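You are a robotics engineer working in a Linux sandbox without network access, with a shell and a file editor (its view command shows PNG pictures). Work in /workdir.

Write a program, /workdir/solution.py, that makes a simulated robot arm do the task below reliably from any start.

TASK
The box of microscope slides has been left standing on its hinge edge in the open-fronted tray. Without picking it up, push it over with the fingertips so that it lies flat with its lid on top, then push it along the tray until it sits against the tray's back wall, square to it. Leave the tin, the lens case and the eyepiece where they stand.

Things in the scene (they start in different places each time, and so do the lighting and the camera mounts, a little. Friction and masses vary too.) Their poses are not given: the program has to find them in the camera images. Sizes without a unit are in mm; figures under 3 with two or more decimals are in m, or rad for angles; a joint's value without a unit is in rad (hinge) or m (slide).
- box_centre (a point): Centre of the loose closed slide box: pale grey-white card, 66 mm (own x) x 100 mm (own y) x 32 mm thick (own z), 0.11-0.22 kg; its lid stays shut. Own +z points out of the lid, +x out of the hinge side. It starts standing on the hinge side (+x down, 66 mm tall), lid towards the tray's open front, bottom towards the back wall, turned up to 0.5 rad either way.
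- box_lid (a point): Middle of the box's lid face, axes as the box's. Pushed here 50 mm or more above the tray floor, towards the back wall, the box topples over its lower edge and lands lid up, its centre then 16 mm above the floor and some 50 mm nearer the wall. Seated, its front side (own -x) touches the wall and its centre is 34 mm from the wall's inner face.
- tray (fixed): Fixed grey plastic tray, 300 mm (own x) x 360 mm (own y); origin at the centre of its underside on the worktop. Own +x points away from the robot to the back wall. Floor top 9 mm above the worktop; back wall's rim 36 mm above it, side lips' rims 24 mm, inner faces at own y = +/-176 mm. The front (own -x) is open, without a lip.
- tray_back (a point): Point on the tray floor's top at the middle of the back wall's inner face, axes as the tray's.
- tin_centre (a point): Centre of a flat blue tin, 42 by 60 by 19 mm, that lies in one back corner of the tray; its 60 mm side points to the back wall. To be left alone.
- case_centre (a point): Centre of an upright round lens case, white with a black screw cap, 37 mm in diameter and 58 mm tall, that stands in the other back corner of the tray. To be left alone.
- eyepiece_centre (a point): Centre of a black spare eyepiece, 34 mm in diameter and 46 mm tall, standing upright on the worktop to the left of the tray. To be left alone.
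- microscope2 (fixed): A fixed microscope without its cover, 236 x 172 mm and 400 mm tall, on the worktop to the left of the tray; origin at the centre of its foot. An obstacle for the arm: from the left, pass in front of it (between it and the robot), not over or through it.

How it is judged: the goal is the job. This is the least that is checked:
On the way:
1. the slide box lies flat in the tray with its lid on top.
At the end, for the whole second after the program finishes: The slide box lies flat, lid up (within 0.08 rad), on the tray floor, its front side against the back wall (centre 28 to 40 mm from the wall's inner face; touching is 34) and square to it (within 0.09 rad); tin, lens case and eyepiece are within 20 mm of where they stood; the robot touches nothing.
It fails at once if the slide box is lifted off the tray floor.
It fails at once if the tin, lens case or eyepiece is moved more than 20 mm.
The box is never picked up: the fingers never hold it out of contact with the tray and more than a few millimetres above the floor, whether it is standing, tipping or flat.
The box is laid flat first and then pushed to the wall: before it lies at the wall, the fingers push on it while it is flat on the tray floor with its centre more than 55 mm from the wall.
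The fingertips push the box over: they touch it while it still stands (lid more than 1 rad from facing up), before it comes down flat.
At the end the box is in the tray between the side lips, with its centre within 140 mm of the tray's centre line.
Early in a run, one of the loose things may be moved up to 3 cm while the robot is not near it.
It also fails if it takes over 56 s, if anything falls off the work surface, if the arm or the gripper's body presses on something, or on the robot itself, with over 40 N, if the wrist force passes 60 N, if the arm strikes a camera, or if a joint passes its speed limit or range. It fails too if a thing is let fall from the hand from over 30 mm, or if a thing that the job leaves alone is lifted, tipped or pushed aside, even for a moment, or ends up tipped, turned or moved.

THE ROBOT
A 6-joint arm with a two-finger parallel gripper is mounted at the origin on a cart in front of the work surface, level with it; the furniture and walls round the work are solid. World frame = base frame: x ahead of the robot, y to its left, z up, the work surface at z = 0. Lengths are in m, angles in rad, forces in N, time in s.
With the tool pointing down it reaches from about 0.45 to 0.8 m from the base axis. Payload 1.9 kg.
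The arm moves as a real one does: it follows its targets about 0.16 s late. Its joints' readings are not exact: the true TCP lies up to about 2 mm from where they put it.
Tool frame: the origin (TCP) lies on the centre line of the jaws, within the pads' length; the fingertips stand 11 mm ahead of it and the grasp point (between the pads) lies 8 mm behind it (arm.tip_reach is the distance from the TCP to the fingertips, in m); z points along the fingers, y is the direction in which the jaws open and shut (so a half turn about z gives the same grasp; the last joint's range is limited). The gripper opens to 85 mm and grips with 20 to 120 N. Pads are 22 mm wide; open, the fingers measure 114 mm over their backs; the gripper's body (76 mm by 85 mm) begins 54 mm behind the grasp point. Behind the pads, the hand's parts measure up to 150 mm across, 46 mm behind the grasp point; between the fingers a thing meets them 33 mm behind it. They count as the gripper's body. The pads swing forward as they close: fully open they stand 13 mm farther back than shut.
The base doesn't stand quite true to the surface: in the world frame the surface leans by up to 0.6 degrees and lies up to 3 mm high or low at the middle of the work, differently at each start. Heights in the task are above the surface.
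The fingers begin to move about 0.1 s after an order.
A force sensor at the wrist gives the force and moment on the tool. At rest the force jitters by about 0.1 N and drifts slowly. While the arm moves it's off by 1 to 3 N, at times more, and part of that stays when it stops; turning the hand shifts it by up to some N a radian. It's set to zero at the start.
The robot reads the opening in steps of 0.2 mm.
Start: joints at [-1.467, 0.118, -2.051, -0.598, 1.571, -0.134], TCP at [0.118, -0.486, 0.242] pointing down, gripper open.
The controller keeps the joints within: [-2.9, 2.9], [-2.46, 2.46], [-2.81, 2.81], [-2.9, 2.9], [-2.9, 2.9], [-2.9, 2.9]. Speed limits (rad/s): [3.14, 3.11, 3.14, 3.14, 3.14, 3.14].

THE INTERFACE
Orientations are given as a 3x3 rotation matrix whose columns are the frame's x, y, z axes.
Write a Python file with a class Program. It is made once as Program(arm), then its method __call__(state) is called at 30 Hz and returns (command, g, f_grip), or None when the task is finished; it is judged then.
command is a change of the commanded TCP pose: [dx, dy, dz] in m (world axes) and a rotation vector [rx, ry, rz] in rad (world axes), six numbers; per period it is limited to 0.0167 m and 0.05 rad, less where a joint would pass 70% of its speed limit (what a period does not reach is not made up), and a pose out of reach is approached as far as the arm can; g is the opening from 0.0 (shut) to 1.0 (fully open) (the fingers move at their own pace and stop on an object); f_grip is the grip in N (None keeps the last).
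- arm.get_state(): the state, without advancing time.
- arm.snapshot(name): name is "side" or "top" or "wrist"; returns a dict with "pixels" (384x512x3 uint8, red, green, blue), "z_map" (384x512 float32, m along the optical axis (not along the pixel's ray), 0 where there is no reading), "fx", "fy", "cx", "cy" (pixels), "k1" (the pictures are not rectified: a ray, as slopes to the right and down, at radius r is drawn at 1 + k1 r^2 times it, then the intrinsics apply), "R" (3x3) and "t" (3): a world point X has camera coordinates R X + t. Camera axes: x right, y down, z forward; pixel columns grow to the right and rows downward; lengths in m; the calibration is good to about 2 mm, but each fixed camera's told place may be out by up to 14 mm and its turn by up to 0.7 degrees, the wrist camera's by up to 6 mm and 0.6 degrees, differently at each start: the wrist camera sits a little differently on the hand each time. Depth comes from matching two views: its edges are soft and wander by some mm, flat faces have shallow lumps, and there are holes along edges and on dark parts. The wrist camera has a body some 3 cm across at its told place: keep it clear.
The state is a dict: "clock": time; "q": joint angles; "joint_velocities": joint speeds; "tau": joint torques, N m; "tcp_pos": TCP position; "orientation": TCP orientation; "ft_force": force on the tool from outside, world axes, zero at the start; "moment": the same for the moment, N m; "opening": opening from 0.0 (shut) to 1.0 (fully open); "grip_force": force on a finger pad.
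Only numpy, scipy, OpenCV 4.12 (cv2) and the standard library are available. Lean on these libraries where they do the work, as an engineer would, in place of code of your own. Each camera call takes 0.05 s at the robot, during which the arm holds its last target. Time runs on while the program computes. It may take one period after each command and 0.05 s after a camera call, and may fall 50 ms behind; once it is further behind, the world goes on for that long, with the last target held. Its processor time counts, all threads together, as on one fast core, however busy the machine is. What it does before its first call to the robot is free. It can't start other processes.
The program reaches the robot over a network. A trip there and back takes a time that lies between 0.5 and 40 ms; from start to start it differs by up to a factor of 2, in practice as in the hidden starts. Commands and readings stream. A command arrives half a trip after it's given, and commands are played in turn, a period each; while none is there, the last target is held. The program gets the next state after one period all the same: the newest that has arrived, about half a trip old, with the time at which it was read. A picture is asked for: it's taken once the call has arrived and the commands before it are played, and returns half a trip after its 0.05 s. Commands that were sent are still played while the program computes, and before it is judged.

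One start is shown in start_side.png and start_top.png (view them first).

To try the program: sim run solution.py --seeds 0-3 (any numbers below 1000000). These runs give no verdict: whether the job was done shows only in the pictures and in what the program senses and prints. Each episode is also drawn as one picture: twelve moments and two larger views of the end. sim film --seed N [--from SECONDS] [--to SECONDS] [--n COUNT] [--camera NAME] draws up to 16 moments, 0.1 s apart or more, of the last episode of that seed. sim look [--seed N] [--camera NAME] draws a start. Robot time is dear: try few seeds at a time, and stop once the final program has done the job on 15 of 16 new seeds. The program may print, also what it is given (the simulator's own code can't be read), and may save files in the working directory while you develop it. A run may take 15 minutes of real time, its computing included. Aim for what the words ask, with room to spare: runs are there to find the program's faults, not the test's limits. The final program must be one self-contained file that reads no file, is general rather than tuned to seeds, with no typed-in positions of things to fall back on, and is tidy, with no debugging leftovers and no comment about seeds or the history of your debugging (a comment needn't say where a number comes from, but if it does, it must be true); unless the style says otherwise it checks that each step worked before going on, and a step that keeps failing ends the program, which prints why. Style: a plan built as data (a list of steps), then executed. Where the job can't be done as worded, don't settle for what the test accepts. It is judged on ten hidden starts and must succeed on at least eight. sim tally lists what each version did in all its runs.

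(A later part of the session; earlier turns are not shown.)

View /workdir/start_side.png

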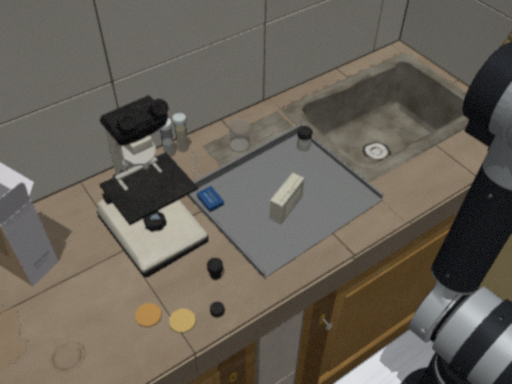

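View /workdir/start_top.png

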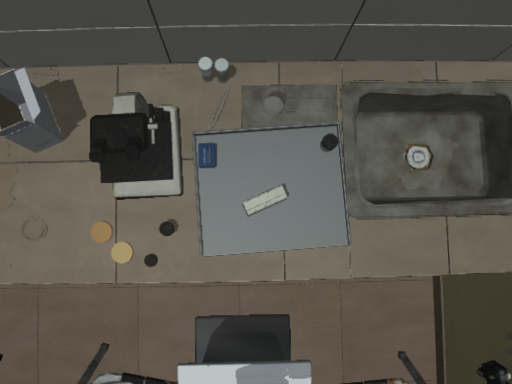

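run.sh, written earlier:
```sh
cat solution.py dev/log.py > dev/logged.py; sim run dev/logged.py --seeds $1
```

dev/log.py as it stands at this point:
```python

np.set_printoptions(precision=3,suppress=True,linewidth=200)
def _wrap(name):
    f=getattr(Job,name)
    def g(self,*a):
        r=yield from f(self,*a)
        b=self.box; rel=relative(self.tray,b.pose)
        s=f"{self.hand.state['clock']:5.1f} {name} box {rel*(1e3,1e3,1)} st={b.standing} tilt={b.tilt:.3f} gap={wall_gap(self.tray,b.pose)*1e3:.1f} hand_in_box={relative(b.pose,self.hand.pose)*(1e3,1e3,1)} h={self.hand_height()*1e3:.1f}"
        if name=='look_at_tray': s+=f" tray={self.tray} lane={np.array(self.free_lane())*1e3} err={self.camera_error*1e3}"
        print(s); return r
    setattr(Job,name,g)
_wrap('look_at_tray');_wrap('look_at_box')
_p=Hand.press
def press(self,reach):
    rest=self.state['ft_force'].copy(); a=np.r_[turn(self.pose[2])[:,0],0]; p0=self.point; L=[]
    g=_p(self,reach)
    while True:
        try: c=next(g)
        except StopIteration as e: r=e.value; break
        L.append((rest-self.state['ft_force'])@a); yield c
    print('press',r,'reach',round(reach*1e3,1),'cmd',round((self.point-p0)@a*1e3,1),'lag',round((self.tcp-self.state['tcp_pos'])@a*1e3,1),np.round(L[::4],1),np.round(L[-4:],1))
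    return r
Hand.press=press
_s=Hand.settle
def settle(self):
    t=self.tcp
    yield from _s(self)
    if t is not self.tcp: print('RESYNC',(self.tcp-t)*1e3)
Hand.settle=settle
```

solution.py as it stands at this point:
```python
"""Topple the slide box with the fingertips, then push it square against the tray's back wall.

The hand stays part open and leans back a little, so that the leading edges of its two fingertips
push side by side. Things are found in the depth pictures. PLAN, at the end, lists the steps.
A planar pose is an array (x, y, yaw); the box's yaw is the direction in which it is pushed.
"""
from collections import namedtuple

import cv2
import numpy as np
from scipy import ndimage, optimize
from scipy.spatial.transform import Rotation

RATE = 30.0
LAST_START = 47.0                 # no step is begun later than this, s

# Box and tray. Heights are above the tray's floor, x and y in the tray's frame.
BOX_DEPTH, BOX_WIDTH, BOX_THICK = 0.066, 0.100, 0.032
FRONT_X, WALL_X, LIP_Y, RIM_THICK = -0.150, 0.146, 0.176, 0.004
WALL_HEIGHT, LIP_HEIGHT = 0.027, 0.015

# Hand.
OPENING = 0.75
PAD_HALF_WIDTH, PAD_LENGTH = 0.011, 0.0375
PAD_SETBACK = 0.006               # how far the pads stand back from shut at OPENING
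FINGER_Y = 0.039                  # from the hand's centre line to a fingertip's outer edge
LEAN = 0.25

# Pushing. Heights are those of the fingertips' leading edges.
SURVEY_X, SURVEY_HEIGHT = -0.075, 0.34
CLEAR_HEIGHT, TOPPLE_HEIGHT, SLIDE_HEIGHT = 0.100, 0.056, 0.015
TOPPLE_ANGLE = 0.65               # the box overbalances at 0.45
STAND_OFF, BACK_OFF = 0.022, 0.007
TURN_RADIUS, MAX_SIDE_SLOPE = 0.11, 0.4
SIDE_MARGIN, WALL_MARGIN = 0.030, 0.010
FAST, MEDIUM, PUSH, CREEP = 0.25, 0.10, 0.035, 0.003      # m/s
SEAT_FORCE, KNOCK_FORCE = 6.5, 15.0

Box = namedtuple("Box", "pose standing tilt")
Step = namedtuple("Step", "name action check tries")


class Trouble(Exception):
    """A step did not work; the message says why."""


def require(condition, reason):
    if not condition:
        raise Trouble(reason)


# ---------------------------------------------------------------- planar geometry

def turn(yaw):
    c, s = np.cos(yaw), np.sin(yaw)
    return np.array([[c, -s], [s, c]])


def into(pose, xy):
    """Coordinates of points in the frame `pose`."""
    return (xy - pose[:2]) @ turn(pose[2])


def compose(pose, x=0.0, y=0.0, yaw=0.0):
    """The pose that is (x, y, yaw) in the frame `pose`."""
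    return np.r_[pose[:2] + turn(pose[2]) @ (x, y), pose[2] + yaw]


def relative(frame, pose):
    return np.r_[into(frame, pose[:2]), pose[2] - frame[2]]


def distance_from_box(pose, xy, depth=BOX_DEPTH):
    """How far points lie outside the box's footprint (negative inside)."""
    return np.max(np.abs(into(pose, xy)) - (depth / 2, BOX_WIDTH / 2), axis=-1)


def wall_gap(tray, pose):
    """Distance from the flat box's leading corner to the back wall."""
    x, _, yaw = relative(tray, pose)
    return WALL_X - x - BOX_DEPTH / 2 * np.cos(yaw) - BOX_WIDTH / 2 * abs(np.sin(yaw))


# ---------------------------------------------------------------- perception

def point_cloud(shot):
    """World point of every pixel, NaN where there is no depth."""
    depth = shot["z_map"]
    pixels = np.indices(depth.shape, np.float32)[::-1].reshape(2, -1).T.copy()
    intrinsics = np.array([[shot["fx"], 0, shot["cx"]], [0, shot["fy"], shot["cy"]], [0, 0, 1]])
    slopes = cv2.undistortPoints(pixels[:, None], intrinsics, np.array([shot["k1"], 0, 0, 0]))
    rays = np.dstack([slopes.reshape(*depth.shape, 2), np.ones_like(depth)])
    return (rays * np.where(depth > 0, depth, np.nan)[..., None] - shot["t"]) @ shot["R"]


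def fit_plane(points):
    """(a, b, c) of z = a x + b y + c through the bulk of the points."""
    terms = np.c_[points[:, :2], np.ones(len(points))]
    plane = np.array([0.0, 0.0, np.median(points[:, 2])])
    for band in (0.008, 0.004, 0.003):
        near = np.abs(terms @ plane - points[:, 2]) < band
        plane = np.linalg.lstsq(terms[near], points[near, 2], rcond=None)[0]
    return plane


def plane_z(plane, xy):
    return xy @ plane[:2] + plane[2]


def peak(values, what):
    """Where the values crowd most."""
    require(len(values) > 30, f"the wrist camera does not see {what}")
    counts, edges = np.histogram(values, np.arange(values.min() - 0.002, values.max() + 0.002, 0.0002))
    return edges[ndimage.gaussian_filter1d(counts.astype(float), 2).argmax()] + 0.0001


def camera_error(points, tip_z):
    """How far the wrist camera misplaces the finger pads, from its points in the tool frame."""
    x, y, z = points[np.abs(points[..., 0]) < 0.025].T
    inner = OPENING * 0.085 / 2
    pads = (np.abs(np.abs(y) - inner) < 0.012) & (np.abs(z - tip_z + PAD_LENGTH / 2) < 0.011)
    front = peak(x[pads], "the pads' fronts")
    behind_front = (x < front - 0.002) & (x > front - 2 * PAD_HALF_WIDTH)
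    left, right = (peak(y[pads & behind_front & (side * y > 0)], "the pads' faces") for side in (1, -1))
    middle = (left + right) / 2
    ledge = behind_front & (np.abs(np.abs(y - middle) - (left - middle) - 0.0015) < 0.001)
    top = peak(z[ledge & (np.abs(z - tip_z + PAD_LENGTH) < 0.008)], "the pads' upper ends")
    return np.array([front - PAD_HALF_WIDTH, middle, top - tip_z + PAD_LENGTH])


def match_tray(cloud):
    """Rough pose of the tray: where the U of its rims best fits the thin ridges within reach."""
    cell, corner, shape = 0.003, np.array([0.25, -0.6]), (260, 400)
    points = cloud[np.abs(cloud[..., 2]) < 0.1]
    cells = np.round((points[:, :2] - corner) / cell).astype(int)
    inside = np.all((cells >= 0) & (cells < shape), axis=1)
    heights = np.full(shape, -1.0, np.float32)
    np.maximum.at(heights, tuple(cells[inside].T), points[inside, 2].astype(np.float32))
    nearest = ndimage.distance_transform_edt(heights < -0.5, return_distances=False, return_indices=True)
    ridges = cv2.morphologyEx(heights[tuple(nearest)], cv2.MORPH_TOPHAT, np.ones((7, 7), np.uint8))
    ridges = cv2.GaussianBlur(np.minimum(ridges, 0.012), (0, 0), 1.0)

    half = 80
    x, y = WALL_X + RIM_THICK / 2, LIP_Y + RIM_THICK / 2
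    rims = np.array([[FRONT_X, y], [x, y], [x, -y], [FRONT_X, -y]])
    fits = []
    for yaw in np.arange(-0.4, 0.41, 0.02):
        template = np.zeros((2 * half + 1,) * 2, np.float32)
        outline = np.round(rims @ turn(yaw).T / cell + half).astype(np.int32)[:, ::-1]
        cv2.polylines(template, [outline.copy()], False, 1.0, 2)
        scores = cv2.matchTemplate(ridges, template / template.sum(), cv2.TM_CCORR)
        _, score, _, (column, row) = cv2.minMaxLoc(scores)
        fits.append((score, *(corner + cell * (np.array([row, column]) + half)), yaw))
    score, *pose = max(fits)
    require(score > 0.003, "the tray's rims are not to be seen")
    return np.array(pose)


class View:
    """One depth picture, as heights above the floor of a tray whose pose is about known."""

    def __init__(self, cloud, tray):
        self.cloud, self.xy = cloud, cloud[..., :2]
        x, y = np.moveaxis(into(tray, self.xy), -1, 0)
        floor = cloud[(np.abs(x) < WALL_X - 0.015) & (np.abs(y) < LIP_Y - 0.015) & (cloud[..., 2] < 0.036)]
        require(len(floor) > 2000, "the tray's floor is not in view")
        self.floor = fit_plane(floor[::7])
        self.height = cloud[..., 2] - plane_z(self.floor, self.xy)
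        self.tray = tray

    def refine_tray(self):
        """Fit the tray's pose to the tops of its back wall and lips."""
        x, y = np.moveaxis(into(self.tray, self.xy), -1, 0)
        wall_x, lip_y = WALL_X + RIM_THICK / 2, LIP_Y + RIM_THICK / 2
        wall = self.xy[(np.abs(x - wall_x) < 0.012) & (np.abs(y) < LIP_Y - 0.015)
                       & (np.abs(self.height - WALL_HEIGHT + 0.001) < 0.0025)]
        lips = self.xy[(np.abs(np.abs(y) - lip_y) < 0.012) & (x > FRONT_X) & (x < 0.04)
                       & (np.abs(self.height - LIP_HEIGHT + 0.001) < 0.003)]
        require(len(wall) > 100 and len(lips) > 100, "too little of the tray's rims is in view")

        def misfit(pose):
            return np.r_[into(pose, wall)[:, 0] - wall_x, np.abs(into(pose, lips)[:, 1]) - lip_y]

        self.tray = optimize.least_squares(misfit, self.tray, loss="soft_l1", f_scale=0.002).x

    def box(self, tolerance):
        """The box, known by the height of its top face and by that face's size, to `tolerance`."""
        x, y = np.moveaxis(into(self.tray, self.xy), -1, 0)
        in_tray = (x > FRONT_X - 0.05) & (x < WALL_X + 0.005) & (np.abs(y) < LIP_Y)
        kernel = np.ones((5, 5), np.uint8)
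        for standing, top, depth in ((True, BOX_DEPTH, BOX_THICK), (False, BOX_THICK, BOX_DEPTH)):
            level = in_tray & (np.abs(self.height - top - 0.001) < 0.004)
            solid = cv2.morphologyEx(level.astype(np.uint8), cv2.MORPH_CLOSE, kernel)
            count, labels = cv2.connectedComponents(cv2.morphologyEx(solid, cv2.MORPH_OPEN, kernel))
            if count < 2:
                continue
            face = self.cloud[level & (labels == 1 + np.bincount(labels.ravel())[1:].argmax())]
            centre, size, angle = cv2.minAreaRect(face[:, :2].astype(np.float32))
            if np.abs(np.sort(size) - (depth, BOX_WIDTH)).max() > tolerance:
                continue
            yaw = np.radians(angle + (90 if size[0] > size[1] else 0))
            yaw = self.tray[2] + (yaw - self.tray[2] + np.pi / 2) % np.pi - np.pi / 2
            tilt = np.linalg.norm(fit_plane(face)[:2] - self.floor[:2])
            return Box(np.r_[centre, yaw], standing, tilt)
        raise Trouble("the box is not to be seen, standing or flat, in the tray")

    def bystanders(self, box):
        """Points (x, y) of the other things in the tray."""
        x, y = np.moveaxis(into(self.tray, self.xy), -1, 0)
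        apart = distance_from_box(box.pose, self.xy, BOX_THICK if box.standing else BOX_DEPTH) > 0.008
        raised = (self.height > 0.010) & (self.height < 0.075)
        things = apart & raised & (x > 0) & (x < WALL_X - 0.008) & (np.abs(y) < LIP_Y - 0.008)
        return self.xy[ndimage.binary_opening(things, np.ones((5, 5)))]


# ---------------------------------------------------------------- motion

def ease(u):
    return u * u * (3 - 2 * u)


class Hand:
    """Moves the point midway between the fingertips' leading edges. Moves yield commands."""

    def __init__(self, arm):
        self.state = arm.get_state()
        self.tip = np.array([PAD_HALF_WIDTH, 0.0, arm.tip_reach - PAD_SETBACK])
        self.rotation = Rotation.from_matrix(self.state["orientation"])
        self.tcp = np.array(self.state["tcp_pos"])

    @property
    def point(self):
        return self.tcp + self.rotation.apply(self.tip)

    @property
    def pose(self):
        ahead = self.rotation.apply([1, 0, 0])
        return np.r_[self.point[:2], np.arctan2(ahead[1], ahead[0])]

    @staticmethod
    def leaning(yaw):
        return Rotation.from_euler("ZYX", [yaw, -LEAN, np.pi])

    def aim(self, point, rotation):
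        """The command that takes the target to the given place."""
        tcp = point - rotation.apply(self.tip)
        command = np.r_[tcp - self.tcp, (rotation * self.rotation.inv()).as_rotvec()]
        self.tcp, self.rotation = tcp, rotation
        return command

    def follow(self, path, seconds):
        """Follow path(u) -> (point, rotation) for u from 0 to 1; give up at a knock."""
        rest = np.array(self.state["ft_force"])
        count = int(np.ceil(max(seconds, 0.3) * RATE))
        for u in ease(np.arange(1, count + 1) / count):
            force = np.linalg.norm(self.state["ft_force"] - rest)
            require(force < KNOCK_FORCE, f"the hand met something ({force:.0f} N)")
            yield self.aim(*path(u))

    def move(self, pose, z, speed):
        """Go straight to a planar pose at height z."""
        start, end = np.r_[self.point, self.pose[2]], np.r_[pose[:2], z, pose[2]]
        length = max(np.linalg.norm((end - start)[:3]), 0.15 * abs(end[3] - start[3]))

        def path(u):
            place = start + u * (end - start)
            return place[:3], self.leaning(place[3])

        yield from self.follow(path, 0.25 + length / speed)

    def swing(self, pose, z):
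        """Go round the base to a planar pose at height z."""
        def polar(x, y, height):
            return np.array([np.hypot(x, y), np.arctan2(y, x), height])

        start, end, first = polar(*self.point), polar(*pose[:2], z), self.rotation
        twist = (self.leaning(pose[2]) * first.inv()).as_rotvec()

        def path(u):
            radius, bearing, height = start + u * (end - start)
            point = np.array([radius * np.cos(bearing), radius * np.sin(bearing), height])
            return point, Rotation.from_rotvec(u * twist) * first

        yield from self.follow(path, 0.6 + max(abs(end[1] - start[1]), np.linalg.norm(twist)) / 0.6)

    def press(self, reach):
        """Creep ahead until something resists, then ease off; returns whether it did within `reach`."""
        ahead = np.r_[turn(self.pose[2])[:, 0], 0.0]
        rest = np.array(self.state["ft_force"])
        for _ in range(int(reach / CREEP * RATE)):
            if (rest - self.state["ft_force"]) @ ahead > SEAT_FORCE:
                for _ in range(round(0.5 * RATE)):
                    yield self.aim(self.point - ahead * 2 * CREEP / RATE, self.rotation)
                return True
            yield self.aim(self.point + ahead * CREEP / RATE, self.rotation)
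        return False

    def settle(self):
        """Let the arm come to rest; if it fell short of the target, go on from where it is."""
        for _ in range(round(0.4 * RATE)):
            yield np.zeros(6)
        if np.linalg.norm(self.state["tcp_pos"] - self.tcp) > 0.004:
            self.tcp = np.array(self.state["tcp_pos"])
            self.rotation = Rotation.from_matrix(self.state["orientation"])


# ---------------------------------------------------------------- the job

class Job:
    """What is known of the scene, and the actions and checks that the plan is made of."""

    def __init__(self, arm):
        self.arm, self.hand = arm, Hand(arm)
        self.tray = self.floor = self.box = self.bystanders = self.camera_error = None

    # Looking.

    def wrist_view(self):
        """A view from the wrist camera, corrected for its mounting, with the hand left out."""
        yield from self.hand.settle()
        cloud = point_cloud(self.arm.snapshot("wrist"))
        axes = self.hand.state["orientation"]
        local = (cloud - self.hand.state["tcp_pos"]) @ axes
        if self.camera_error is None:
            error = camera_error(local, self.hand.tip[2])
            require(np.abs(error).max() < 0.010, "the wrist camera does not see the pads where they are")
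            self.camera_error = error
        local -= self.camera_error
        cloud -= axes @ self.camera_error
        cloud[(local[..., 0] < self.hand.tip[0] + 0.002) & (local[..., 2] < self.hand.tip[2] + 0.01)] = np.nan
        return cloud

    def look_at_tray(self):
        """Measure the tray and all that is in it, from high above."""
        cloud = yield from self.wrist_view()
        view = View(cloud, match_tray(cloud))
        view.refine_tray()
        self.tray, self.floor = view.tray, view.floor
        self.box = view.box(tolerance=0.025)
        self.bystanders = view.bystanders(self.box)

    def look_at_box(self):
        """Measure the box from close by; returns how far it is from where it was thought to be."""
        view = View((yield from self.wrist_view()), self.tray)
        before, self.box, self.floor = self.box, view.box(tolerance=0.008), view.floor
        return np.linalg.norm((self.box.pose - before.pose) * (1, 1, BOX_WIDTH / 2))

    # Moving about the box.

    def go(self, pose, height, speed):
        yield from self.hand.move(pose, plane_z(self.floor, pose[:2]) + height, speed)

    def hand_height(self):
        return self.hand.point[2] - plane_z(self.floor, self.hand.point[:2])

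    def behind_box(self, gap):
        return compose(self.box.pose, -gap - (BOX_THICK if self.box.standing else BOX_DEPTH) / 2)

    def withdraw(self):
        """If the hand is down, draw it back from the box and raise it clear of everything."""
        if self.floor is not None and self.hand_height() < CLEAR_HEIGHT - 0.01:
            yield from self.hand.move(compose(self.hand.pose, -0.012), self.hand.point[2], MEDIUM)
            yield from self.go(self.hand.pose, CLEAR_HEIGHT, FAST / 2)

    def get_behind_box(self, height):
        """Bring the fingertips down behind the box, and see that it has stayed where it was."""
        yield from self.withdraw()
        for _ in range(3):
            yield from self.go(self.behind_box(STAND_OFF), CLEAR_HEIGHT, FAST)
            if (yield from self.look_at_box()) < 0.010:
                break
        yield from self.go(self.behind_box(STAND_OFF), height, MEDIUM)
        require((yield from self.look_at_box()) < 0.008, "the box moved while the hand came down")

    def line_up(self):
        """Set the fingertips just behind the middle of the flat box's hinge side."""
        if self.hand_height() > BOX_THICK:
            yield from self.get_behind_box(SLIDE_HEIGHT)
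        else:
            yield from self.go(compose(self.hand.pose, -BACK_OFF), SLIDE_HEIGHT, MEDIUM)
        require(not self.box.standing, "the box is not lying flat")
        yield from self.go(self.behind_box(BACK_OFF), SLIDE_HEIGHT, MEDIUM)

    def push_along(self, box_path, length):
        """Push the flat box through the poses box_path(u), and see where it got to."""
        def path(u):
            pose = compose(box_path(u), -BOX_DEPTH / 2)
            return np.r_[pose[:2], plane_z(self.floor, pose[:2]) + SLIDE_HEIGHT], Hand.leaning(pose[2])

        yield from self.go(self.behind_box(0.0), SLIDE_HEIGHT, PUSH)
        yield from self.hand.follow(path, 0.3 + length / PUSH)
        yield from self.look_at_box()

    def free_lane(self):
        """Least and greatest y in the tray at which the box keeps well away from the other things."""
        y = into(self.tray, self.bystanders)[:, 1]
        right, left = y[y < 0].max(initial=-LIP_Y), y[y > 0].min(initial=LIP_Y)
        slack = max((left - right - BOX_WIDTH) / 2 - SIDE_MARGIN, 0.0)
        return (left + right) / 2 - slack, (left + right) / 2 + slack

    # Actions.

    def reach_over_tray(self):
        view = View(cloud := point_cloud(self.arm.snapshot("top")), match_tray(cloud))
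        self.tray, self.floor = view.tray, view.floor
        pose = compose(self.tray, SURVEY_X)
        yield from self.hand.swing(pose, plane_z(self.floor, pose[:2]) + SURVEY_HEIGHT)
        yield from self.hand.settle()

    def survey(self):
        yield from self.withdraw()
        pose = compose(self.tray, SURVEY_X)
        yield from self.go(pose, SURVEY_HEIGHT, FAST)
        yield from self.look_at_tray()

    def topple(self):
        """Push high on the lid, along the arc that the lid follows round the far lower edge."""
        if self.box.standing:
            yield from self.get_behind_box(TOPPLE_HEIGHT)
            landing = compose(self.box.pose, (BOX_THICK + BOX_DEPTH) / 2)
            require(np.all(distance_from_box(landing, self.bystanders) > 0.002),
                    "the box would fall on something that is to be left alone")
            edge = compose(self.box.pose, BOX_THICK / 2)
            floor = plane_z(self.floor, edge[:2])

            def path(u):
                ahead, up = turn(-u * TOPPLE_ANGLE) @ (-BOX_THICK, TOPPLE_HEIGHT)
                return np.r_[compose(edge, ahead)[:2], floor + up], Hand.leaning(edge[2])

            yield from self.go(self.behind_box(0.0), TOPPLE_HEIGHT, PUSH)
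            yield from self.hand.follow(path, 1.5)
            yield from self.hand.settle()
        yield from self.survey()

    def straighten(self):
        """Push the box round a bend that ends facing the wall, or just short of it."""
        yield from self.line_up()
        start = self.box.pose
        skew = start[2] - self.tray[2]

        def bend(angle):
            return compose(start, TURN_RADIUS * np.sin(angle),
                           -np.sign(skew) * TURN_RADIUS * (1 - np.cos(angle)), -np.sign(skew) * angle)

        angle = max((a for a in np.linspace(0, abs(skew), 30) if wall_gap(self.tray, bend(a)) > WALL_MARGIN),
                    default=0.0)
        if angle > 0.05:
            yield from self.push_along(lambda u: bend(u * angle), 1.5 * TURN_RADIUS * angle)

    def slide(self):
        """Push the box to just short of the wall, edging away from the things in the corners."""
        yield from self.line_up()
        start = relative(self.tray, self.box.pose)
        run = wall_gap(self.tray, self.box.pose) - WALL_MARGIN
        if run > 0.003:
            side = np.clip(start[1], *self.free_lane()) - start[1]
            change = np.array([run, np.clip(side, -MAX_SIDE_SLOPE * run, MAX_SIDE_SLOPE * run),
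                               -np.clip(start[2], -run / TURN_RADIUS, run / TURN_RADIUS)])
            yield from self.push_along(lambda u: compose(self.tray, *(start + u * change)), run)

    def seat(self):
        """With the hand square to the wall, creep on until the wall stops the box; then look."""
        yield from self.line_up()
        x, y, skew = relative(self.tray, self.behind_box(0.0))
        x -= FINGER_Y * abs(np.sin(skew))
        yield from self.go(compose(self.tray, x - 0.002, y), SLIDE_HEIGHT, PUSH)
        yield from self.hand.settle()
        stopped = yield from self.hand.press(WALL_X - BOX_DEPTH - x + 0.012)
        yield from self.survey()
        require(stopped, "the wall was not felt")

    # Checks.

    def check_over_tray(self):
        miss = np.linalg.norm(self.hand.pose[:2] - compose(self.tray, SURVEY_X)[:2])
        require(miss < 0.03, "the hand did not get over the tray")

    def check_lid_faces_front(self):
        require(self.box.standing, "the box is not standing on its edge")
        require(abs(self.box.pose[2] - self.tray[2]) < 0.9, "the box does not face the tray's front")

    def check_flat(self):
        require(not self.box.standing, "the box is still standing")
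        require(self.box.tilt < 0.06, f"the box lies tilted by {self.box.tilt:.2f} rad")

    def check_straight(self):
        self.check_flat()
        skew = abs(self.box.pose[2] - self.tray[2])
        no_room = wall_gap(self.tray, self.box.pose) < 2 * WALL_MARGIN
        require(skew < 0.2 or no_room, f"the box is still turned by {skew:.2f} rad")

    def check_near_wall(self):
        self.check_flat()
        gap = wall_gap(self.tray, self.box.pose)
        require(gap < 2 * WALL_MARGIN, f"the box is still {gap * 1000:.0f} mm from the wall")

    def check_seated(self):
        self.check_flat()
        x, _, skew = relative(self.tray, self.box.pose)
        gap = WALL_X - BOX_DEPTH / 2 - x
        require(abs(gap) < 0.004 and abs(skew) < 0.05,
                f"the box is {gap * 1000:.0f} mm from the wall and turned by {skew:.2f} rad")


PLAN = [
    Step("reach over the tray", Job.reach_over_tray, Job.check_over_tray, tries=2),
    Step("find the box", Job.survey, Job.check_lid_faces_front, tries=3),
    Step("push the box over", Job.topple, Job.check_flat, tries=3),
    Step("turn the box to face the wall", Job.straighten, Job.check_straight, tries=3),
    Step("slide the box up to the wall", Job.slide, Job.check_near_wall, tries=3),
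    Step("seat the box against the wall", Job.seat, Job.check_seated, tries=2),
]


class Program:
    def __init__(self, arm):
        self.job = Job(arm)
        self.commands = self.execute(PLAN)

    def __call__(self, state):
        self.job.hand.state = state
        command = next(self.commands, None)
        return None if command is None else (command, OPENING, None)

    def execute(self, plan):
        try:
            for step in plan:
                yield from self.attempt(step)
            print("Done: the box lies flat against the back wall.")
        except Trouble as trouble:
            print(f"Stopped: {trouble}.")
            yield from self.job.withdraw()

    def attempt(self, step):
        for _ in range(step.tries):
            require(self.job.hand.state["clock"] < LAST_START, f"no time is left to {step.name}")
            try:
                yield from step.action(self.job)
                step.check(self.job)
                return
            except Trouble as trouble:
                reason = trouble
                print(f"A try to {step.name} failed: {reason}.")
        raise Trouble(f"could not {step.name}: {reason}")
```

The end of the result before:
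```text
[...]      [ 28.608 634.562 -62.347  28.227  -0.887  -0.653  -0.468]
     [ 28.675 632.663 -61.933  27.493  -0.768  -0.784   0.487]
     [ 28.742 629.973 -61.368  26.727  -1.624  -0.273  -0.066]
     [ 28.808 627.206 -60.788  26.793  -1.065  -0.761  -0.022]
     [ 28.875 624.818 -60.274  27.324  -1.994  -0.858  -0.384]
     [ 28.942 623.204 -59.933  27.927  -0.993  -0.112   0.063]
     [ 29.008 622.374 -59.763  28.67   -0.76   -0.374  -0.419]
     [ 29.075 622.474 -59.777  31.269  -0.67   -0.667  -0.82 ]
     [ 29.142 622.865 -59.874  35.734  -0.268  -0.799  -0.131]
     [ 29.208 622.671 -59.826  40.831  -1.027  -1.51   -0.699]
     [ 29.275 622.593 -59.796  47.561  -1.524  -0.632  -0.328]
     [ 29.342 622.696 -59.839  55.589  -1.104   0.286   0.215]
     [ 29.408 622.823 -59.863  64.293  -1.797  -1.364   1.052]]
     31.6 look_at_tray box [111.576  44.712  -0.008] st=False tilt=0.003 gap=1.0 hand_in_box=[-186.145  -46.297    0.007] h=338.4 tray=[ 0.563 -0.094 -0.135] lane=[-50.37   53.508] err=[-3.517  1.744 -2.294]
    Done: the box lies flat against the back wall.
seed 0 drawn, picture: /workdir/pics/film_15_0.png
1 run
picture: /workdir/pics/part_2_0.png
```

```bash
cd /workdir; for s in 119 106 100 115 122; do bash dev/run.sh $s | cut -c1-190; done
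```

```text
seed 119: ran (34.41 s, 0.21 s of it while the program computed)
  peaks (forces smoothed over 0.04 s; joint_speed as a share of its limit): {'wrist_N': 10.42, 'joint_speed': 0.39}
  printed:
      3.9 look_at_tray box [-21.463 -31.541  -0.464] st=True tilt=0.010 gap=115.6 hand_in_box=[-65.74   18.746   0.477] h=352.8 tray=[ 0.578 -0.081 -0.113] lane=[-47.461  52.806] err=[-5.914
      5.7 look_at_box box [-18.907 -30.343  -0.478] st=True tilt=0.002 gap=112.6 hand_in_box=[-39.716  -2.74    0.013] h=101.1
      6.9 look_at_box box [-18.634 -30.68   -0.481] st=True tilt=0.002 gap=112.3 hand_in_box=[-38.398   0.058   0.003] h=56.2
     12.4 look_at_tray box [ 21.731 -53.226  -0.502] st=False tilt=0.003 gap=71.3 hand_in_box=[-110.877    0.668    0.499] h=338.8 tray=[ 0.578 -0.082 -0.11 ] lane=[-46.242  54.082] err=[-5.
     14.2 look_at_box box [ 23.885 -51.944  -0.488] st=False tilt=0.000 gap=69.5 hand_in_box=[-56.297  -1.398  -0.014] h=100.8
     15.8 look_at_box box [ 24.169 -52.355  -0.498] st=False tilt=0.001 gap=69.0 hand_in_box=[-55.443  -0.308   0.01 ] h=15.4
     19.8 look_at_box box [ 76.017 -66.171  -0.003] st=False tilt=0.001 gap=36.8 hand_in_box=[-32.33    0.379   0.003] h=14.4
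     22.5 look_at_box box [102.058 -55.023  -0.007] st=False tilt=0.003 gap=10.6 hand_in_box=[-32.192  -0.642   0.007] h=14.8
    press True reach 23.2 cmd 13.1 lag -2.2 [0.  0.3 0.3 0.4 0.4 0.3 0.5 0.3 0.7 0.9 1.5 1.5 1.4 1.1 1.  1.  1.3 1.2 1.3 1.3 1.4 1.3 1.3 1.1 1.4 1.1 1.3 1.5 1.4 1.3 1.3 1.5 1.3 1.5 1.2 1.5 1
     33.0 look_at_tray box [110.879 -56.449  -0.014] st=False tilt=0.002 gap=1.4 hand_in_box=[-187.001   53.601    0.014] h=339.1 tray=[ 0.579 -0.081 -0.11 ] lane=[-47.163  53.488] err=[-5.9
    Done: the box lies flat against the back wall.
seed 119 drawn, picture: /workdir/pics/film_16_119.png
1 run
seed 106: ran (32.84 s, 0.28 s of it while the program computed)
  peaks (forces smoothed over 0.04 s; joint_speed as a share of its limit): {'wrist_N': 13.13, 'joint_speed': 0.39}
  printed:
      4.1 look_at_tray box [ -7.037 -24.236  -0.293] st=True tilt=0.006 gap=107.0 hand_in_box=[-66.024  -4.268   0.309] h=333.3 tray=[ 0.583 -0.103 -0.016] lane=[-48.569  47.486] err=[ 0.079
      5.8 look_at_box box [ -6.223 -26.411  -0.309] st=True tilt=0.002 gap=105.6 hand_in_box=[-39.432   1.194   0.017] h=100.8
      7.0 look_at_box box [ -6.032 -26.92   -0.303] st=True tilt=0.003 gap=105.6 hand_in_box=[-38.333   0.661  -0.006] h=56.1
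     12.6 look_at_tray box [ 40.191 -38.636  -0.319] st=False tilt=0.005 gap=58.8 hand_in_box=[-121.361    0.464    0.32 ] h=339.0 tray=[ 0.583 -0.103 -0.017] lane=[-48.486  48.649] err=[ 0.
     14.4 look_at_box box [ 41.377 -40.355  -0.314] st=False tilt=0.001 gap=57.8 hand_in_box=[-56.659   1.528  -0.005] h=100.7
     16.0 look_at_box box [ 40.783 -41.399  -0.311] st=False tilt=0.000 gap=58.5 hand_in_box=[-54.754   1.383  -0.004] h=15.3
     19.1 look_at_box box [ 73.467 -46.85   -0.003] st=False tilt=0.001 gap=39.4 hand_in_box=[-32.059   0.085   0.003] h=15.0
     21.8 look_at_box box [101.98  -45.859   0.005] st=False tilt=0.002 gap=10.8 hand_in_box=[-32.142  -0.842  -0.005] h=15.0
    press True reach 23.2 cmd 10.2 lag -2.2 [ 0.  -0.6 -0.4 -0.1 -0.4 -0.3 -0.4 -0.4 -0.1  1.   1.   0.9  0.9  0.7  0.7  0.8  0.5  0.5  0.8  0.9  0.8  1.   0.9  0.9  0.8  0.9  0.8  1.   0.9 
     31.4 look_at_tray box [111.888 -44.269  -0.006] st=False tilt=0.000 gap=0.8 hand_in_box=[-186.947   43.135    0.008] h=338.9 tray=[ 0.582 -0.103 -0.019] lane=[-48.05   48.966] err=[ 0.0
    Done: the box lies flat against the back wall.
seed 106 drawn, picture: /workdir/pics/film_17_106.png
1 run
seed 100: ran (32.42 s, 0.22 s of it while the program computed)
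  peaks (forces smoothed over 0.04 s; joint_speed as a share of its limit): {'wrist_N': 11.78, 'joint_speed': 0.35}
  printed:
      3.8 look_at_tray box [-4.963  0.771  0.396] st=True tilt=0.009 gap=101.2 hand_in_box=[-73.717   7.764  -0.378] h=336.4 tray=[ 0.575 -0.086 -0.138] lane=[-47.42   48.594] err=[-4.012 -0
      5.6 look_at_box box [-4.255  1.909  0.397] st=True tilt=0.002 gap=100.5 hand_in_box=[-39.092  -0.743  -0.001] h=101.3
      6.8 look_at_box box [-4.356  1.7    0.407] st=True tilt=0.003 gap=100.3 hand_in_box=[-37.823   0.536  -0.01 ] h=56.3
     12.3 look_at_tray box [39.346 19.644  0.38 ] st=False tilt=0.002 gap=57.5 hand_in_box=[-113.528   24.025   -0.381] h=338.4 tray=[ 0.575 -0.086 -0.136] lane=[-48.503  48.855] err=[-4.012
     14.1 look_at_box box [40.593 21.72   0.408] st=False tilt=0.000 gap=55.3 hand_in_box=[-56.947   0.118  -0.028] h=101.3
     15.7 look_at_box box [40.41  21.282  0.408] st=False tilt=0.001 gap=55.5 hand_in_box=[-54.658   0.337  -0.   ] h=15.5
     19.3 look_at_box box [83.552 30.499 -0.003] st=False tilt=0.001 gap=29.3 hand_in_box=[-32.532  -0.293   0.003] h=15.0
     21.7 look_at_box box [102.237  30.586   0.002] st=False tilt=0.003 gap=10.7 hand_in_box=[-32.374  -0.02   -0.002] h=15.0
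    press True reach 22.8 cmd 9.4 lag -2.2 [ 0.  -0.2  0.2 -0.2 -0.1  0.1 -0.2 -0.1  2.   1.7  1.7  1.4  1.4  1.4  1.4  1.6  1.4  1.3  1.3  1.4  1.4  1.3  1.4  1.3  1.2  1.1  1.3  1.1  1.1  
     31.0 look_at_tray box [111.752  28.301  -0.006] st=False tilt=0.002 gap=0.9 hand_in_box=[-186.123  -29.56     0.006] h=337.9 tray=[ 0.574 -0.086 -0.136] lane=[-47.95   47.918] err=[-4.0
    Done: the box lies flat against the back wall.
seed 100 drawn, picture: /workdir/pics/film_18_100.png
1 run
seed 115: ran (33.39 s, 0.22 s of it while the program computed)
  peaks (forces smoothed over 0.04 s; joint_speed as a share of its limit): {'wrist_N': 11.42, 'joint_speed': 0.48}
  printed:
      4.2 look_at_tray box [-84.281 -29.225  -0.09 ] st=True tilt=0.007 gap=192.9 hand_in_box=[-1.574 26.997  0.089] h=334.3 tray=[ 0.57  -0.084  0.082] lane=[-49.079  50.781] err=[ 1.716 -0
      5.9 look_at_box box [-86.074 -30.525  -0.088] st=True tilt=0.002 gap=194.8 hand_in_box=[-36.329   1.529  -0.002] h=100.1
      7.1 look_at_box box [-86.11  -30.867  -0.09 ] st=True tilt=0.003 gap=194.8 hand_in_box=[-37.995   0.303   0.001] h=56.1
     12.6 look_at_tray box [-35.563 -33.466  -0.09 ] st=False tilt=0.004 gap=144.2 hand_in_box=[-42.268  29.723   0.089] h=339.9 tray=[ 0.57  -0.084  0.082] lane=[-48.205  51.821] err=[ 1.71
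     14.3 look_at_box box [-36.92  -34.802  -0.087] st=False tilt=0.000 gap=145.7 hand_in_box=[-53.764   1.607  -0.003] h=100.2
     16.0 look_at_box box [-37.89  -35.037  -0.095] st=False tilt=0.001 gap=146.3 hand_in_box=[-54.054  -0.141   0.009] h=15.2
     18.1 look_at_box box [-27.913 -35.317  -0.   ] st=False tilt=0.001 gap=140.9 hand_in_box=[-32.493  -0.235   0.   ] h=15.2
     23.7 look_at_box box [102.914 -35.717  -0.007] st=False tilt=0.031 gap=9.7 hand_in_box=[-32.939   0.176   0.007] h=16.0
    press True reach 22.4 cmd 6.4 lag -2.2 [ 0.  -0.  -0.3 -0.1  0.1 -0.1  1.3  1.4  1.3  1.5  1.4  1.3  1.6  1.4  1.5  1.7  1.6  1.4  1.3  1.3  1.3  1.5  1.3  4.7  9.5  9.8  9.9  7.2] [9.8 
     31.9 look_at_tray box [111.267 -35.728  -0.001] st=False tilt=0.002 gap=1.7 hand_in_box=[-185.917   35.429    0.   ] h=338.3 tray=[ 0.57  -0.084  0.083] lane=[-49.248  51.214] err=[ 1.7
    Done: the box lies flat against the back wall.
seed 115 drawn, picture: /workdir/pics/film_19_115.png
1 run
seed 122: ran (33.09 s, 0.22 s of it while the program computed)
  peaks (forces smoothed over 0.04 s; joint_speed as a share of its limit): {'wrist_N': 11.98, 'joint_speed': 0.4}
  printed:
      3.9 look_at_tray box [-15.96    7.218  -0.425] st=True tilt=0.005 gap=111.3 hand_in_box=[-58.226 -42.585   0.437] h=336.6 tray=[ 0.574 -0.099 -0.092] lane=[-52.921  50.122] err=[-2.298
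      5.7 look_at_box box [-17.163   6.22   -0.415] st=True tilt=0.001 gap=112.8 hand_in_box=[-37.3     1.782  -0.01 ] h=101.0
      6.9 look_at_box box [-16.962   6.208  -0.42 ] st=True tilt=0.003 gap=112.4 hand_in_box=[-38.187  -0.271   0.005] h=56.1
     12.4 look_at_tray box [ 28.651 -13.123  -0.404] st=False tilt=0.001 gap=67.4 hand_in_box=[-100.644  -28.936    0.404] h=339.0 tray=[ 0.574 -0.099 -0.092] lane=[-53.061  50.173] err=[-2.
     14.2 look_at_box box [ 28.446 -13.745  -0.428] st=False tilt=0.000 gap=66.8 hand_in_box=[-55.056  -0.69    0.024] h=100.8
     15.8 look_at_box box [ 28.359 -14.443  -0.428] st=False tilt=0.000 gap=66.9 hand_in_box=[-55.21    0.678  -0.   ] h=15.3
     19.4 look_at_box box [ 73.306 -24.495  -0.008] st=False tilt=0.002 gap=39.3 hand_in_box=[-32.304  -0.116   0.008] h=15.1
     22.2 look_at_box box [101.816 -23.09   -0.011] st=False tilt=0.002 gap=10.6 hand_in_box=[-32.186  -1.766   0.011] h=15.0
    press True reach 23.6 cmd 10.1 lag -2.2 [ 0.   0.3  0.   0.2  0.2  0.   0.1 -0.1 -0.1  0.8  1.4  1.3  1.4  1.4  1.3  1.5  1.3  1.1  1.2  1.2  1.2  1.   1.3  1.4  1.1  1.4  1.5  1.1  1.  
     31.6 look_at_tray box [111.466 -22.376  -0.027] st=False tilt=0.001 gap=0.2 hand_in_box=[-187.144   17.414    0.028] h=338.7 tray=[ 0.575 -0.099 -0.093] lane=[-52.519  50.426] err=[-2.2
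    Done: the box lies flat against the back wall.
seed 122 drawn, picture: /workdir/pics/film_20_122.png
1 run
```

```bash
cd /workdir; python3 - <<'E'
s=open('solution.py').read()
def rep(a,b):
    global s
    assert s.count(a)==1,a
    s=s.replace(a,b)
rep("from collections import namedtuple\n","from collections import namedtuple\nfrom contextlib import suppress\n")
rep("LAST_START = 47.0                 # no step is begun later than this, s","DEADLINE = 52.0                   # s; leaves time to draw the hand back")
rep("TURN_RADIUS, MAX_SIDE_SLOPE = 0.11, 0.4\n","TURN_RADIUS, MAX_SIDE_SLOPE = 0.085, 0.4\nMAX_STROKE = 0.060                # letting go between strokes keeps the box from riding on the pads\n")
rep('"name action check tries"','"name action check tries before_retry"')
rep('''        rest = np.array(self.state["ft_force"])
        count =''','''        limit = max(KNOCK_FORCE, np.linalg.norm(self.state["ft_force"]) + SEAT_FORCE)
        count =''')
rep('''            force = np.linalg.norm(self.state["ft_force"] - rest)
            require(force < KNOCK_FORCE,''','''            force = np.linalg.norm(self.state["ft_force"])
            require(force < limit,''')
rep('''        yield from self.go(self.behind_box(0.0), SLIDE_HEIGHT, PUSH)
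        yield from self.hand.follow(path, 0.3''','''        self.require_room(map(box_path, np.linspace(0, 1, 12)))
        yield from self.go(self.behind_box(0.0), SLIDE_HEIGHT, PUSH)
        yield from self.hand.follow(path, 0.3''')
rep('''    def free_lane(self):''','''    def require_room(self, poses):
        require(all(np.all(distance_from_box(pose, self.bystanders) > 0.001) for pose in poses),
                "the box would hit something that is to be left alone")

    def free_lane(self):''')
rep('''            landing = compose(self.box.pose, (BOX_THICK + BOX_DEPTH) / 2)
            require(np.all(distance_from_box(landing, self.bystanders) > 0.002),
                    "the box would fall on something that is to be left alone")
''','''            self.require_room([compose(self.box.pose, (BOX_THICK + BOX_DEPTH) / 2)])
''')
a=s.index("    def slide(self):"); b=s.index("    def seat(self):")
s=s[:a]+'''    def slide(self):
        """Push the box to just short of the wall, edging away from the things in the corners."""
        strokes = int(np.ceil((wall_gap(self.tray, self.box.pose) - 1.3 * WALL_MARGIN) / MAX_STROKE))
        for remaining in range(strokes, 0, -1):
            yield from self.line_up()
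            start = relative(self.tray, self.box.pose)
            run = max(wall_gap(self.tray, self.box.pose) - WALL_MARGIN, 0.0) / remaining
            wanted = np.array([np.clip(start[1], *self.free_lane()) - start[1], -start[2]])
            most = run * np.array([MAX_SIDE_SLOPE, 1 / TURN_RADIUS])
            change = np.r_[run, np.clip(wanted, -most, most)]
            yield from self.push_along(lambda u: compose(self.tray, *(start + u * change)), run)

'''+s[b:]
rep('''        x, y, skew = relative(self.tray, self.behind_box(0.0))
''','''        x, y, skew = relative(self.tray, self.behind_box(0.0))
        self.require_room([compose(self.tray, WALL_X - BOX_DEPTH / 2, relative(self.tray, self.box.pose)[1])])
''')
rep('''        view = View(cloud := point_cloud(self.arm.snapshot("top")), match_tray(cloud))
''','''        cloud = point_cloud(self.arm.snapshot("top"))
        view = View(cloud, match_tray(cloud))
''')
rep('''        pose = compose(self.tray, SURVEY_X)
        yield from self.go(pose, SURVEY_HEIGHT, FAST)
''','''        yield from self.go(compose(self.tray, SURVEY_X), SURVEY_HEIGHT, FAST)
''')
a=s.index("PLAN = [")
s=s[:a]+'''PLAN = [
    Step("reach over the tray", Job.reach_over_tray, Job.check_over_tray, 2, None),
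    Step("find the box", Job.survey, Job.check_lid_faces_front, 3, None),
    Step("push the box over", Job.topple, Job.check_flat, 3, Job.survey),
    Step("turn the box to face the wall", Job.straighten, Job.check_straight, 3, Job.survey),
    Step("slide the box up to the wall", Job.slide, Job.check_near_wall, 3, Job.survey),
    Step("seat the box against the wall", Job.seat, Job.check_seated, 2, Job.survey),
]


class Program:
    def __init__(self, arm):
        self.job = Job(arm)
        self.commands = self.execute(PLAN)

    def __call__(self, state):
        self.job.hand.state = state
        command = next(self.commands, None)
        return None if command is None else (command, OPENING, None)

    def execute(self, plan):
        try:
            for step in plan:
                for command in self.attempt(step):
                    yield command
                    require(self.job.hand.state["clock"] < DEADLINE, f"no time is left to {step.name}")
            print("Done: the box lies flat against the back wall.")
        except Trouble as trouble:
            print(f"Stopped: {trouble}.")
            with suppress(Trouble):
                yield from self.job.withdraw()

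    def attempt(self, step):
        reason = None
        for _ in range(step.tries):
            try:
                if reason and step.before_retry:
                    yield from step.before_retry(self.job)
                yield from step.action(self.job)
                step.check(self.job)
                return
            except Trouble as trouble:
                reason = str(trouble)
                print(f"A try to {step.name} failed: {reason}.")
                yield from self.job.hand.settle()
        raise Trouble(f"could not {step.name}: {reason}")
'''
open('solution.py','w').write(s)

s=open('dev/log.py').read()
s=s.replace("print('press',r,'reach',round(reach*1e3,1),'cmd',round((self.point-p0)@a*1e3,1),'lag',round((self.tcp-self.state['tcp_pos'])@a*1e3,1),np.round(L[::4],1),np.round(L[-4:],1))",
"print('press',r,'reach',round(reach*1e3,1),'cmd',round((self.point-p0)@a*1e3+3,1),'slideF',np.round(max(L[:-22] or [0]),1),'peak',np.round(max(L),1))")
s=s.replace("h={self.hand_height()*1e3:.1f}\"","h={self.hand_height()*1e3:.1f} Fmax={FM[0]:.1f} clr={distance_from_box(b.pose,self.bystanders).min(initial=1)*1e3:.0f}\"; FM[0]=0")
s=s.replace(" hand_in_box={relative(b.pose,self.hand.pose)*(1e3,1e3,1)}","").replace(" tray={self.tray}","")
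s+='''
FM=[0]
_c=Program.__call__
def call(self,st):
    FM[0]=max(FM[0],np.linalg.norm(st['ft_force'])); return _c(self,st)
Program.__call__=call
'''
open('dev/log.py','w').write(s)
E
for s in 119 115 2; do bash dev/run.sh $s | cut -c1-190; done
# fault injection: box believed 30 mm off after the first survey; tin believed 30 mm further in
cat > dev/inj.py <<'E'
_l=Job.look_at_tray; N=[0]
def lt(self):
    yield from _l(self); N[0]+=1
    if N[0]==1: self.box=self.box._replace(pose=compose(self.box.pose,0.028,0.01))
    y=into(self.tray,self.bystanders)[:,1]
    self.bystanders=self.bystanders-np.outer(y>0,turn(self.tray[2])[:,1])*0.025
Job.look_at_tray=lt
E
cat solution.py dev/log.py dev/inj.py > dev/injected.py; sim run dev/injected.py --seeds 0 | cut -c1-190
```

```text
seed 119: ran (34.38 s, 0.21 s of it while the program computed)
  peaks (forces smoothed over 0.04 s; joint_speed as a share of its limit): {'wrist_N': 11.84, 'joint_speed': 0.39}
  printed:
      3.9 look_at_tray box [-21.463 -31.541  -0.464] st=True tilt=0.010 gap=115.6 h=352.8 Fmax=4.5 clr=89 lane=[-47.461  52.806] err=[-5.914  1.098 -2.878]
      5.7 look_at_box box [-18.907 -30.343  -0.478] st=True tilt=0.002 gap=112.6 h=101.1 Fmax=3.0 clr=88
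      6.9 look_at_box box [-18.634 -30.68   -0.481] st=True tilt=0.002 gap=112.3 h=56.2 Fmax=1.8 clr=88
     12.4 look_at_tray box [ 21.731 -53.226  -0.502] st=False tilt=0.003 gap=71.3 h=338.8 Fmax=3.2 clr=44 lane=[-46.242  54.082] err=[-5.914  1.098 -2.878]
     14.2 look_at_box box [ 23.885 -51.944  -0.488] st=False tilt=0.000 gap=69.5 h=100.8 Fmax=2.8 clr=42
     15.8 look_at_box box [ 24.169 -52.355  -0.498] st=False tilt=0.001 gap=69.0 h=15.4 Fmax=1.6 clr=42
     19.3 look_at_box box [ 64.102 -62.771  -0.012] st=False tilt=0.001 gap=48.3 h=14.5 Fmax=3.4 clr=13
     22.2 look_at_box box [101.547 -48.213  -0.008] st=False tilt=0.004 gap=11.0 h=14.7 Fmax=2.5 clr=28
    press True reach 23.8 cmd 16.7 slideF 1.4 peak 10.6
     32.9 look_at_tray box [111.256 -49.79   -0.009] st=False tilt=0.002 gap=1.3 h=339.1 Fmax=12.7 clr=27 lane=[-46.813  54.337] err=[-5.914  1.098 -2.878]
    Done: the box lies flat against the back wall.
seed 119 drawn, picture: /workdir/pics/film_21_119.png
1 run
seed 115: ran (37.4 s, 0.22 s of it while the program computed)
  peaks (forces smoothed over 0.04 s; joint_speed as a share of its limit): {'wrist_N': 11.13, 'joint_speed': 0.48}
  printed:
      4.2 look_at_tray box [-84.281 -29.225  -0.09 ] st=True tilt=0.007 gap=192.9 h=334.3 Fmax=3.3 clr=126 lane=[-49.079  50.781] err=[ 1.716 -0.477  6.231]
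      5.9 look_at_box box [-86.074 -30.525  -0.088] st=True tilt=0.002 gap=194.8 h=100.1 Fmax=2.5 clr=127
      7.1 look_at_box box [-86.11  -30.867  -0.09 ] st=True tilt=0.003 gap=194.8 h=56.1 Fmax=1.5 clr=127
     12.6 look_at_tray box [-35.563 -33.466  -0.09 ] st=False tilt=0.004 gap=144.2 h=339.9 Fmax=2.5 clr=81 lane=[-48.205  51.821] err=[ 1.716 -0.477  6.231]
     14.3 look_at_box box [-36.92  -34.802  -0.087] st=False tilt=0.000 gap=145.7 h=100.2 Fmax=3.1 clr=82
     16.0 look_at_box box [-37.89  -35.037  -0.095] st=False tilt=0.001 gap=146.3 h=15.2 Fmax=1.8 clr=84
     18.0 look_at_box box [-30.093 -35.155   0.001] st=False tilt=0.000 gap=143.0 h=15.2 Fmax=2.3 clr=66
     21.1 look_at_box box [ 14.019 -35.187  -0.001] st=False tilt=0.027 gap=98.9 h=15.3 Fmax=2.0 clr=43
     24.3 look_at_box box [ 57.951 -33.909  -0.005] st=False tilt=0.002 gap=54.8 h=15.3 Fmax=2.6 clr=44
     27.5 look_at_box box [102.088 -32.347   0.004] st=False tilt=0.002 gap=10.7 h=15.3 Fmax=4.3 clr=46
    press True reach 23.1 cmd 10.1 slideF 1.9 peak 10.2
     35.9 look_at_tray box [111.243 -32.532  -0.001] st=False tilt=0.003 gap=1.7 h=338.3 Fmax=11.3 clr=47 lane=[-49.984  51.747] err=[ 1.716 -0.477  6.231]
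    Done: the box lies flat against the back wall.
seed 115 drawn, picture: /workdir/pics/film_22_115.png
1 run
seed 2: ran (33.38 s, 0.21 s of it while the program computed)
  peaks (forces smoothed over 0.04 s; joint_speed as a share of its limit): {'wrist_N': 11.57, 'joint_speed': 0.46}
  printed:
      3.8 look_at_tray box [-34.653  24.938  -0.447] st=True tilt=0.006 gap=129.3 h=349.6 Fmax=2.7 clr=99 lane=[-46.558  50.021] err=[-4.826  0.663  0.692]
      5.6 look_at_box box [-34.408  25.903  -0.439] st=True tilt=0.001 gap=129.3 h=100.8 Fmax=3.0 clr=98
      6.8 look_at_box box [-34.409  25.539  -0.444] st=True tilt=0.003 gap=129.1 h=56.2 Fmax=1.5 clr=99
     12.3 look_at_tray box [10.132  3.616 -0.465] st=False tilt=0.001 gap=84.0 h=339.0 Fmax=2.3 clr=79 lane=[-46.036  51.49 ] err=[-4.826  0.663  0.692]
     14.1 look_at_box box [ 9.873  5.096 -0.446] st=False tilt=0.000 gap=84.8 h=100.8 Fmax=2.8 clr=79
     15.7 look_at_box box [ 9.796  5.204 -0.445] st=False tilt=0.000 gap=84.9 h=15.3 Fmax=1.7 clr=78
     19.0 look_at_box box [45.535 -3.635 -0.004] st=False tilt=0.001 gap=67.2 h=15.0 Fmax=4.1 clr=72
     22.5 look_at_box box [102.212  -2.368  -0.005] st=False tilt=0.002 gap=10.6 h=15.0 Fmax=2.5 clr=74
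    press True reach 23.0 cmd 13.0 slideF 2.0 peak 10.1
     31.9 look_at_tray box [110.927  -3.933   0.   ] st=False tilt=0.005 gap=2.1 h=338.8 Fmax=12.0 clr=73 lane=[-46.893  52.245] err=[-4.826  0.663  0.692]
    Done: the box lies flat against the back wall.
seed 2 drawn, picture: /workdir/pics/film_23_2.png
1 run
seed 0: ran (33.73 s, 0.19 s of it while the program computed)
  peaks (forces smoothed over 0.04 s; joint_speed as a share of its limit): {'wrist_N': 11.27, 'joint_speed': 0.38}
  printed:
      3.8 look_at_tray box [-18.349  28.483   0.24 ] st=True tilt=0.003 gap=120.4 h=339.3 Fmax=3.4 clr=92 lane=[-48.748  52.67 ] err=[-3.517  1.744 -2.294]
      5.5 look_at_box box [-17.555  26.064   0.237] st=True tilt=0.004 gap=119.7 h=101.3 Fmax=3.7 clr=85
      6.4 look_at_box box [-17.161  26.339   0.228] st=True tilt=0.002 gap=119.7 h=100.0 Fmax=1.8 clr=84
      7.6 look_at_box box [-17.041  26.053   0.236] st=True tilt=0.002 gap=119.2 h=56.2 Fmax=2.2 clr=85
     13.1 look_at_tray box [28.333 39.894  0.246] st=False tilt=0.003 gap=73.5 h=338.6 Fmax=3.0 clr=45 lane=[-48.709  54.597] err=[-3.517  1.744 -2.294]
     14.8 look_at_box box [29.836 38.442  0.23 ] st=False tilt=0.001 gap=72.6 h=101.2 Fmax=4.1 clr=37
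     16.4 look_at_box box [30.118 37.283  0.229] st=False tilt=0.001 gap=72.4 h=15.5 Fmax=2.1 clr=37
     19.0 look_at_box box [48.922 39.685  0.011] st=False tilt=0.001 gap=63.5 h=14.9 Fmax=3.6 clr=19
     22.4 look_at_box box [101.671  30.867   0.01 ] st=False tilt=0.002 gap=10.8 h=14.7 Fmax=3.5 clr=29
    press True reach 23.7 cmd 14.4 slideF 1.5 peak 10.2
     32.3 look_at_tray box [110.943  34.608  -0.003] st=False tilt=0.005 gap=1.9 h=338.4 Fmax=12.4 clr=49 lane=[-49.464  53.258] err=[-3.517  1.744 -2.294]
    Done: the box lies flat against the back wall.
seed 0 drawn, picture: /workdir/pics/film_24_0.png
1 run
```

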